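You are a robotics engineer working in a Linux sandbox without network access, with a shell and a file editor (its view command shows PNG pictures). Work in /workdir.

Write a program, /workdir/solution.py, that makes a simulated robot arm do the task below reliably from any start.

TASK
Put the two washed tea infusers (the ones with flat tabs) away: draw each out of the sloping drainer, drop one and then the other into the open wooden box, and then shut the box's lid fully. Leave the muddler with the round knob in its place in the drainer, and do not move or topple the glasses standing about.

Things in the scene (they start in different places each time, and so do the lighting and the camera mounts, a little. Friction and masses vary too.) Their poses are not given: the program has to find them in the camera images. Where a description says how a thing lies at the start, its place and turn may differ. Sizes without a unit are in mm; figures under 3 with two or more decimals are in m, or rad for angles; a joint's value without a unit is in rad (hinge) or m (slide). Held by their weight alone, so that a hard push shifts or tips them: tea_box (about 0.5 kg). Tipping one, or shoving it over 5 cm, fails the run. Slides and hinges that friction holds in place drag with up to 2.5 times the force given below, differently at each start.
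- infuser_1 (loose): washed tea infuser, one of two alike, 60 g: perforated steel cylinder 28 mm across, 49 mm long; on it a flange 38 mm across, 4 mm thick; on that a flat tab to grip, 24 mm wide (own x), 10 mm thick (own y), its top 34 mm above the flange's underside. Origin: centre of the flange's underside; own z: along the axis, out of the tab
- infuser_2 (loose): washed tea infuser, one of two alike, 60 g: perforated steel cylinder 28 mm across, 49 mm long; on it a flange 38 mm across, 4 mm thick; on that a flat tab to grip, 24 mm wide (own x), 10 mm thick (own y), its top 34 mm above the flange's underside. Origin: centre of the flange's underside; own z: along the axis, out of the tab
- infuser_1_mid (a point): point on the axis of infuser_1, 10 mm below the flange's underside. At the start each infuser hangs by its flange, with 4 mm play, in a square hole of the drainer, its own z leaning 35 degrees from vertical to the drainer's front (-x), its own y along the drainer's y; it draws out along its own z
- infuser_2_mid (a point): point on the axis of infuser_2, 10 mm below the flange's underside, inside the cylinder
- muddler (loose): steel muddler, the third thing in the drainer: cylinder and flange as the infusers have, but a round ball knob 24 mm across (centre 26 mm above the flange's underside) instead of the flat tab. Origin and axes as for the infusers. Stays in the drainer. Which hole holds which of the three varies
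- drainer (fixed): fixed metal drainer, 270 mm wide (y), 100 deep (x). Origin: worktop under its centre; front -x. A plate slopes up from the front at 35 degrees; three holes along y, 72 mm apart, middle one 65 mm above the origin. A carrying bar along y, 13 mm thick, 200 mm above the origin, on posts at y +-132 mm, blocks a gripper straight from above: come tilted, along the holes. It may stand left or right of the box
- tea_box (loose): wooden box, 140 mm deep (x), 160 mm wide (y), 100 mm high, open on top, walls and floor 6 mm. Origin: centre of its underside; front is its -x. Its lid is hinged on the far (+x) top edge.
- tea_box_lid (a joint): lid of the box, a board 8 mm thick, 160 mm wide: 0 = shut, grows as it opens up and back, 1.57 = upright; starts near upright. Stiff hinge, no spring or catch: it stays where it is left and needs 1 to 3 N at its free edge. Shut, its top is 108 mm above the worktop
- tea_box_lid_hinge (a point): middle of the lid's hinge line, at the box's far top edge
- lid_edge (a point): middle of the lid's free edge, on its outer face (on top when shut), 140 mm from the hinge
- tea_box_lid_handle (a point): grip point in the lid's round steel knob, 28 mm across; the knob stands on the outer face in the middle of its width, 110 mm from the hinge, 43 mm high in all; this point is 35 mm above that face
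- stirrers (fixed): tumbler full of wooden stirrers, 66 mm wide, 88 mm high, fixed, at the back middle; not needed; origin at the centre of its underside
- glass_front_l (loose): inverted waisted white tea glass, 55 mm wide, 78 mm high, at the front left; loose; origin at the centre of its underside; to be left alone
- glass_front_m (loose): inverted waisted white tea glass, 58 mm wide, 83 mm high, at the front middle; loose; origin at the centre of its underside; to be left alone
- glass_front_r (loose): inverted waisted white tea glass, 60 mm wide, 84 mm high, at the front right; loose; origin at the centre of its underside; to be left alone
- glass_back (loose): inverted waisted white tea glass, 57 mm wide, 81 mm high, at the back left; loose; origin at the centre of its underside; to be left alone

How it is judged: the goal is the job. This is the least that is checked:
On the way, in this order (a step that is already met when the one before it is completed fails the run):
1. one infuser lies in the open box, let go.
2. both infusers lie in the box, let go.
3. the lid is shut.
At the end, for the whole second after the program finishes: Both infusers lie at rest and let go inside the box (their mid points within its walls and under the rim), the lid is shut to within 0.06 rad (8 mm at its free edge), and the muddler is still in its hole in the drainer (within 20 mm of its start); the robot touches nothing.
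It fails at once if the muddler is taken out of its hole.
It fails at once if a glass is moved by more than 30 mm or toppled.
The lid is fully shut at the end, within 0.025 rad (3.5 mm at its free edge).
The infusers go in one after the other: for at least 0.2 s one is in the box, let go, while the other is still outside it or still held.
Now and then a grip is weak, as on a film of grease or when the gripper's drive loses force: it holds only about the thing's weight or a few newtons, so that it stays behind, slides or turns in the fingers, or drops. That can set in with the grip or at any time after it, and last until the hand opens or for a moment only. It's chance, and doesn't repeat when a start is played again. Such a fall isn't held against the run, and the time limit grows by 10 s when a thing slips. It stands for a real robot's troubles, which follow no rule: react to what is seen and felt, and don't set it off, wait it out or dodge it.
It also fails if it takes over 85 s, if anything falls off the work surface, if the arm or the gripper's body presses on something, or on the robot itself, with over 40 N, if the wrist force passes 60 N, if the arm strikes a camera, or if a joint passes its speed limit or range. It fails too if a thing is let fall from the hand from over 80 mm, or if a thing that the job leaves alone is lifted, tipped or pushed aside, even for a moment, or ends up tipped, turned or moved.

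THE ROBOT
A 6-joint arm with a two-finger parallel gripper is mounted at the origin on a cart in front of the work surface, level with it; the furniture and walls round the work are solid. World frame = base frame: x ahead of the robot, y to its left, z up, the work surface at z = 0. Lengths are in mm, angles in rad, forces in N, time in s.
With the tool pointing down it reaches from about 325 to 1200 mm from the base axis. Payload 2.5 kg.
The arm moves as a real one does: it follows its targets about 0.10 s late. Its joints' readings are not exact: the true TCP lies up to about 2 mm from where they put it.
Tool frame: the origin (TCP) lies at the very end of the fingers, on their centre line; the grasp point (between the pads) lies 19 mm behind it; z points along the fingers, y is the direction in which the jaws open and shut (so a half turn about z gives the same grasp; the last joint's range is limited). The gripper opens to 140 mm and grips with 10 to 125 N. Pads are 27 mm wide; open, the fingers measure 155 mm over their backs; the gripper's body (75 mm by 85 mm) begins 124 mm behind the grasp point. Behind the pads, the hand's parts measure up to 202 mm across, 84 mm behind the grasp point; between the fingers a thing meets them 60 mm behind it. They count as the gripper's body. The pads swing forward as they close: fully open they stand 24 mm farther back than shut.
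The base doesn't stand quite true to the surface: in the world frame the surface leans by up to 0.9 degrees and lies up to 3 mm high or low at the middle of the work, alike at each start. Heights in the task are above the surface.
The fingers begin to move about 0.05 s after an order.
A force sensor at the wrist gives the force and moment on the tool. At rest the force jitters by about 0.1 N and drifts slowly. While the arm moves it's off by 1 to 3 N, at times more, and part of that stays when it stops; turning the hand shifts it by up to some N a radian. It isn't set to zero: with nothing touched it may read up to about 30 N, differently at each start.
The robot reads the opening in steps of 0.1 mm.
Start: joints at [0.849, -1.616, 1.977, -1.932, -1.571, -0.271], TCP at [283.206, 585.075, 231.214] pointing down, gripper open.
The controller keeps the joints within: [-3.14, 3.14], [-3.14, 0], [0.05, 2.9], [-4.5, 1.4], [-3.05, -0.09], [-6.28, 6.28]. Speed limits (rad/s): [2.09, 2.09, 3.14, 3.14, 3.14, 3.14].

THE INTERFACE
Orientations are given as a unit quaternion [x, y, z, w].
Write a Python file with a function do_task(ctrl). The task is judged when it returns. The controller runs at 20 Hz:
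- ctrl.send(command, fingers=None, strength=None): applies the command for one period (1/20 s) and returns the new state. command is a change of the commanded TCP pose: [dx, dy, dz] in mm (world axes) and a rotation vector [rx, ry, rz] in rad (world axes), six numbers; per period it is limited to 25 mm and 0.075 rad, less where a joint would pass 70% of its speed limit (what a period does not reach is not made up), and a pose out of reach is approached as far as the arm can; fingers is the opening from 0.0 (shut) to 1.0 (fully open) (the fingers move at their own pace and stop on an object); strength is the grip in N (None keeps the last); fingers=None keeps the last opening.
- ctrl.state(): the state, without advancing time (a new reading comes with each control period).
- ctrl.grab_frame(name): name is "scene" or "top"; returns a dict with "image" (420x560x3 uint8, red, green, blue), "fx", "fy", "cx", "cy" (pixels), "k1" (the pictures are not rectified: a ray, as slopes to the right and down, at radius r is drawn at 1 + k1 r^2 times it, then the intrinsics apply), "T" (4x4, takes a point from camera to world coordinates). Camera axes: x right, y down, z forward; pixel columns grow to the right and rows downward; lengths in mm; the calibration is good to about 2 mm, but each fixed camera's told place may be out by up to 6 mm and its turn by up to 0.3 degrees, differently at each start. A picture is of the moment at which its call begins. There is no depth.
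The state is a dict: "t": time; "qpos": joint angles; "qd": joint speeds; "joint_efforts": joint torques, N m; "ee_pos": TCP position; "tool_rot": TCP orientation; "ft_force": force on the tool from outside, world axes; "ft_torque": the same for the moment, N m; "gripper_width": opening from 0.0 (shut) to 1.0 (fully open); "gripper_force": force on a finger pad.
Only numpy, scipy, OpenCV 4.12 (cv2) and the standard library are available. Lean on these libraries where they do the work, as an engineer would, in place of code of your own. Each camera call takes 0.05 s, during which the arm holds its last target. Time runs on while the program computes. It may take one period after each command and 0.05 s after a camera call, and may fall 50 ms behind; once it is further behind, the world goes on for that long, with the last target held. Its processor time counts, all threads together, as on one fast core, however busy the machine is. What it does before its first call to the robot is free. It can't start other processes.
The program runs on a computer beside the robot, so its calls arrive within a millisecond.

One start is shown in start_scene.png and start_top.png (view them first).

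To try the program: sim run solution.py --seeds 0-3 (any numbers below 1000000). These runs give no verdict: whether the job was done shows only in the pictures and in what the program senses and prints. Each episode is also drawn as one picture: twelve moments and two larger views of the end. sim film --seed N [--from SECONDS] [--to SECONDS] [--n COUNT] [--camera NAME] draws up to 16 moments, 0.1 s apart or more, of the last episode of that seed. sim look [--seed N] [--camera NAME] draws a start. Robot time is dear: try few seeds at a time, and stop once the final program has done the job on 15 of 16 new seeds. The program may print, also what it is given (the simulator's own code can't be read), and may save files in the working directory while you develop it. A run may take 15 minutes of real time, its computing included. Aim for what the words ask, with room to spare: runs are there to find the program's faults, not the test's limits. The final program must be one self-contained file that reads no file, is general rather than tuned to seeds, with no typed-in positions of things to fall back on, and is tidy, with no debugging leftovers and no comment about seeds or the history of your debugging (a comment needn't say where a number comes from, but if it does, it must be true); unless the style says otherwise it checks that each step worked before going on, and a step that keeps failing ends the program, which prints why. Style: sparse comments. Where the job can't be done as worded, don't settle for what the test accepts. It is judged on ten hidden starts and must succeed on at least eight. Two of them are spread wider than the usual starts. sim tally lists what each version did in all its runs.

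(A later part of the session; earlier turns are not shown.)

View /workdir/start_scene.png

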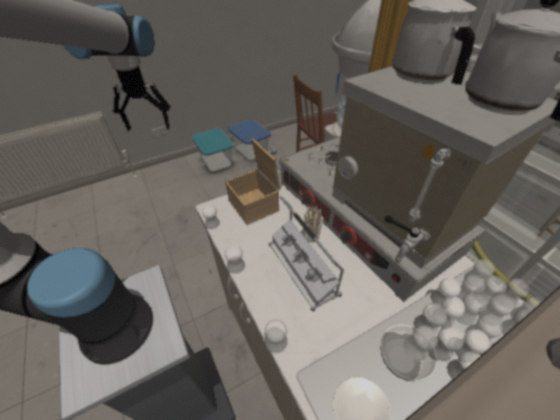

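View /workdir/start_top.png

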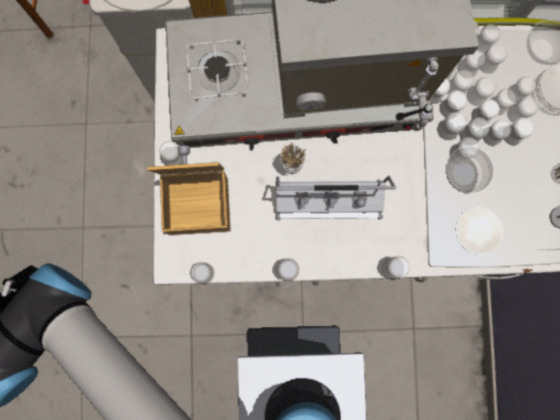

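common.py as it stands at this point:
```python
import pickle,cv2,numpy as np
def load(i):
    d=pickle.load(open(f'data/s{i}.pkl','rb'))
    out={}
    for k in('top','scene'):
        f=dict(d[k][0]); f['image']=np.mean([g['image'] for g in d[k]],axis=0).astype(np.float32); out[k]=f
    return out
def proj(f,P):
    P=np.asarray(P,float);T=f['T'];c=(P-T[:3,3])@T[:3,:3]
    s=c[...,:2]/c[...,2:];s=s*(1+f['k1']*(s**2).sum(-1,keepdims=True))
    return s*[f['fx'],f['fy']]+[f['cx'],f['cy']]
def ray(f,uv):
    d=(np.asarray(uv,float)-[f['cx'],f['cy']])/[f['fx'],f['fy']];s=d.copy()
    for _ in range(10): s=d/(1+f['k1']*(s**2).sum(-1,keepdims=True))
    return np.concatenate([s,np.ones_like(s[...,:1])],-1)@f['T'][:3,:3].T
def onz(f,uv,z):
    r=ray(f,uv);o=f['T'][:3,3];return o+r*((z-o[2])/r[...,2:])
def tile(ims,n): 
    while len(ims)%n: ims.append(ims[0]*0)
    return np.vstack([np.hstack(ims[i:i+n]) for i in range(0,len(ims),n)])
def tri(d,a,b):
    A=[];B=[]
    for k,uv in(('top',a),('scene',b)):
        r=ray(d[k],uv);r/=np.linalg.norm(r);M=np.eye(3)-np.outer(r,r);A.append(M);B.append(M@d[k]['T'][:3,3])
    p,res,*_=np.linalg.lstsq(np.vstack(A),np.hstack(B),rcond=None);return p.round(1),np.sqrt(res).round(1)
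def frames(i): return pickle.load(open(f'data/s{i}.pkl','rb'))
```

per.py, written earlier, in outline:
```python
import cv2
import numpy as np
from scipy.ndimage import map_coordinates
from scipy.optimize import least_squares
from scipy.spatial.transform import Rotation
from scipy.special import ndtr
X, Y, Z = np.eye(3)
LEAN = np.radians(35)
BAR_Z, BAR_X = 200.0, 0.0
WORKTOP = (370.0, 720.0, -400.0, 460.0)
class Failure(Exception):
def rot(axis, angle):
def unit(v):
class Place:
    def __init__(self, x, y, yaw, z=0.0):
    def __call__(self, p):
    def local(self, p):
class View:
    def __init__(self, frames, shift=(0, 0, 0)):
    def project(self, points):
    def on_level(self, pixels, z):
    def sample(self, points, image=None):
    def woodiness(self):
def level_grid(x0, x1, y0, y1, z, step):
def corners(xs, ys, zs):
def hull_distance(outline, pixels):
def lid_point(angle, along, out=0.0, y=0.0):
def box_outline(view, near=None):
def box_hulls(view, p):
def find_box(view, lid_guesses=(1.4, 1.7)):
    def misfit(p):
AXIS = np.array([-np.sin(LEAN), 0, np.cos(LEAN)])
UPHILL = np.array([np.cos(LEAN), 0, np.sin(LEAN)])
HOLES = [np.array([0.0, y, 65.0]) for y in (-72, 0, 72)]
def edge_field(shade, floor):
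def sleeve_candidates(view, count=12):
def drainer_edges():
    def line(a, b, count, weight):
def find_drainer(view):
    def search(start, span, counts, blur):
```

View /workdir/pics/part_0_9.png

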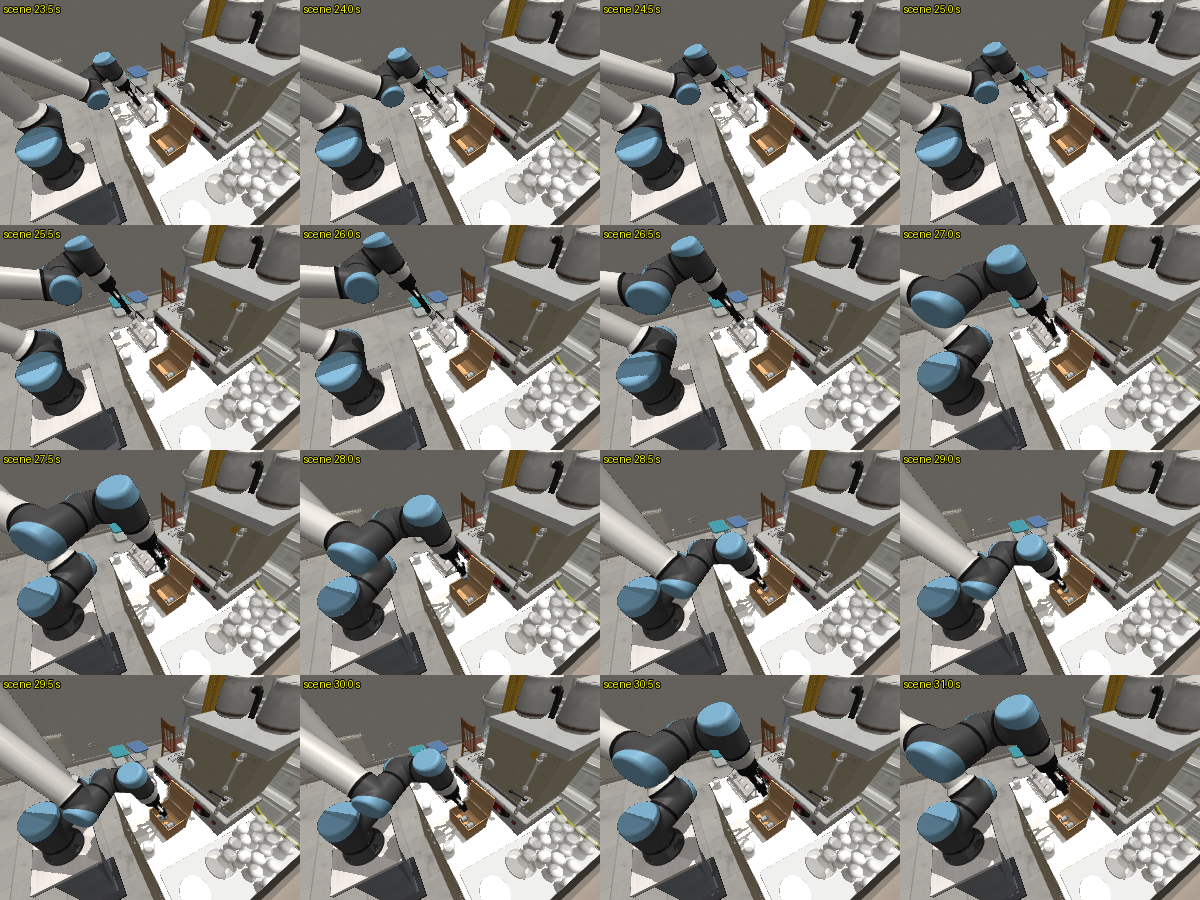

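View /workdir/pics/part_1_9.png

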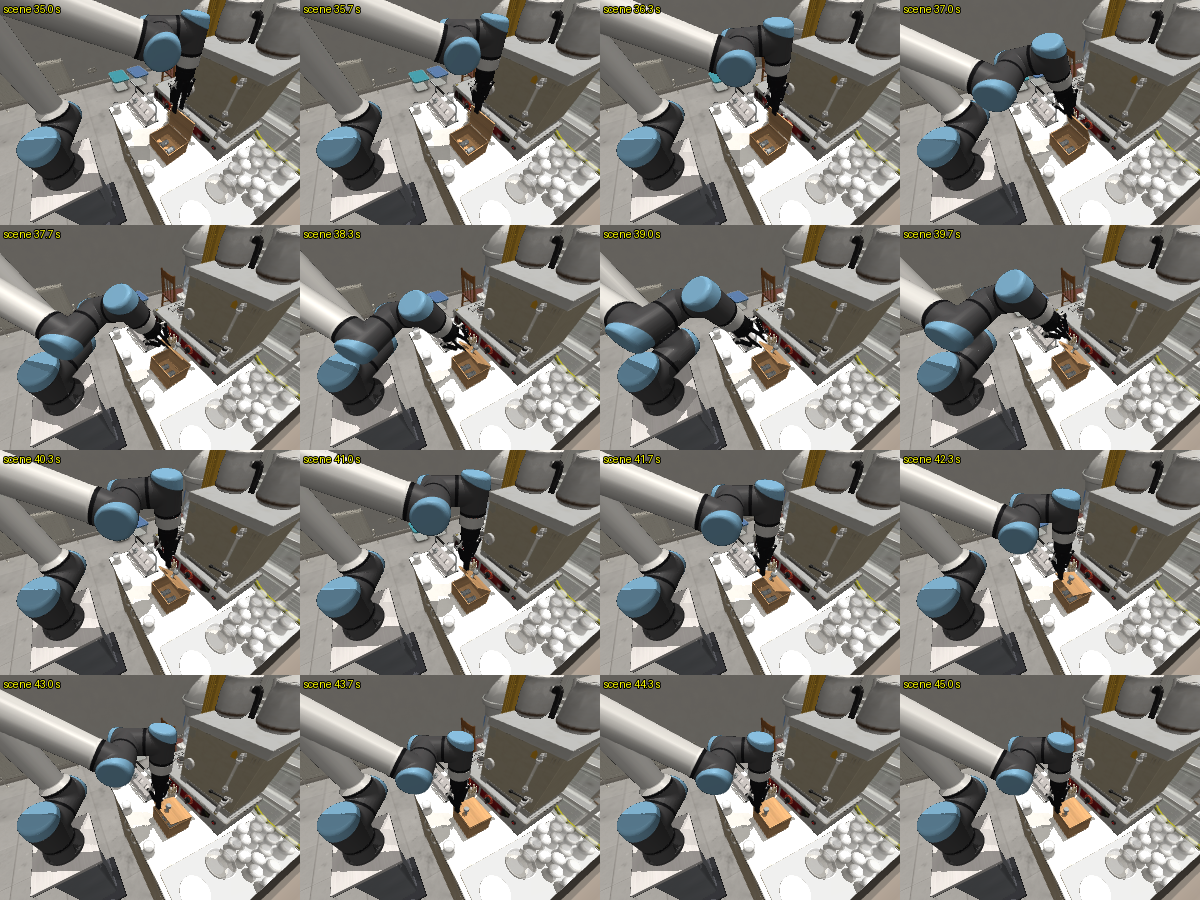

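```bash
cd /workdir; cat > g.py <<'E'
from common import *
from per import *
S=pickle.load(open('set.pkl','rb'))
print(np.sort([min(abs(b.local(dr([0,s*135,200]))[1]) for s in(-1,1)) for s_,v,dr,b,a in S]).round()[:15])
ims=[]
for s,v,dr,b,a in S[:40]:
    g=level_grid(330,720,-400,420,80,2.)[::-1,::-1]
    im=v.sample(g,v.rgb)[...,::-1].clip(0,255).astype('u1').copy()
    from scipy.signal import fftconvolve
    f=edge_field(cv2.GaussianBlur(np.log(v.sample(g).clip(0)+10),(0,0),.7),0.01)
    u,w,_=level_grid(-36,36,-36,36,0,2.).transpose(2,0,1);r=np.hypot(u,w)
    sc=[]
    for R in (20,23,26,29):
        k=np.exp(-((r-R)/2)**2);k=k/k.sum()*np.exp(-2j*np.arctan2(u,w));sc.append(fftconvolve(f,k,'same').real)
    rr=np.argmax(sc,0);sc=np.max(sc,0)
    for y,x in np.argwhere((sc==cv2.dilate(sc,np.ones((25,25))))&(sc>.3)):
        cv2.circle(im,(x,y),14,(0,0,255));cv2.putText(im,'%d/%d'%(sc[y,x]*100,20+3*rr[y,x]),(x-15,y-16),0,.4,(255,0,0))
    ims.append(im)
cv2.imwrite('a.png',tile(ims[:36],4))
E
python3 g.py
```

View /workdir/a.png

```text
[110. 113. 113. 114. 115. 115. 116. 116. 117. 118. 118. 119. 120. 120.
 120.]
```

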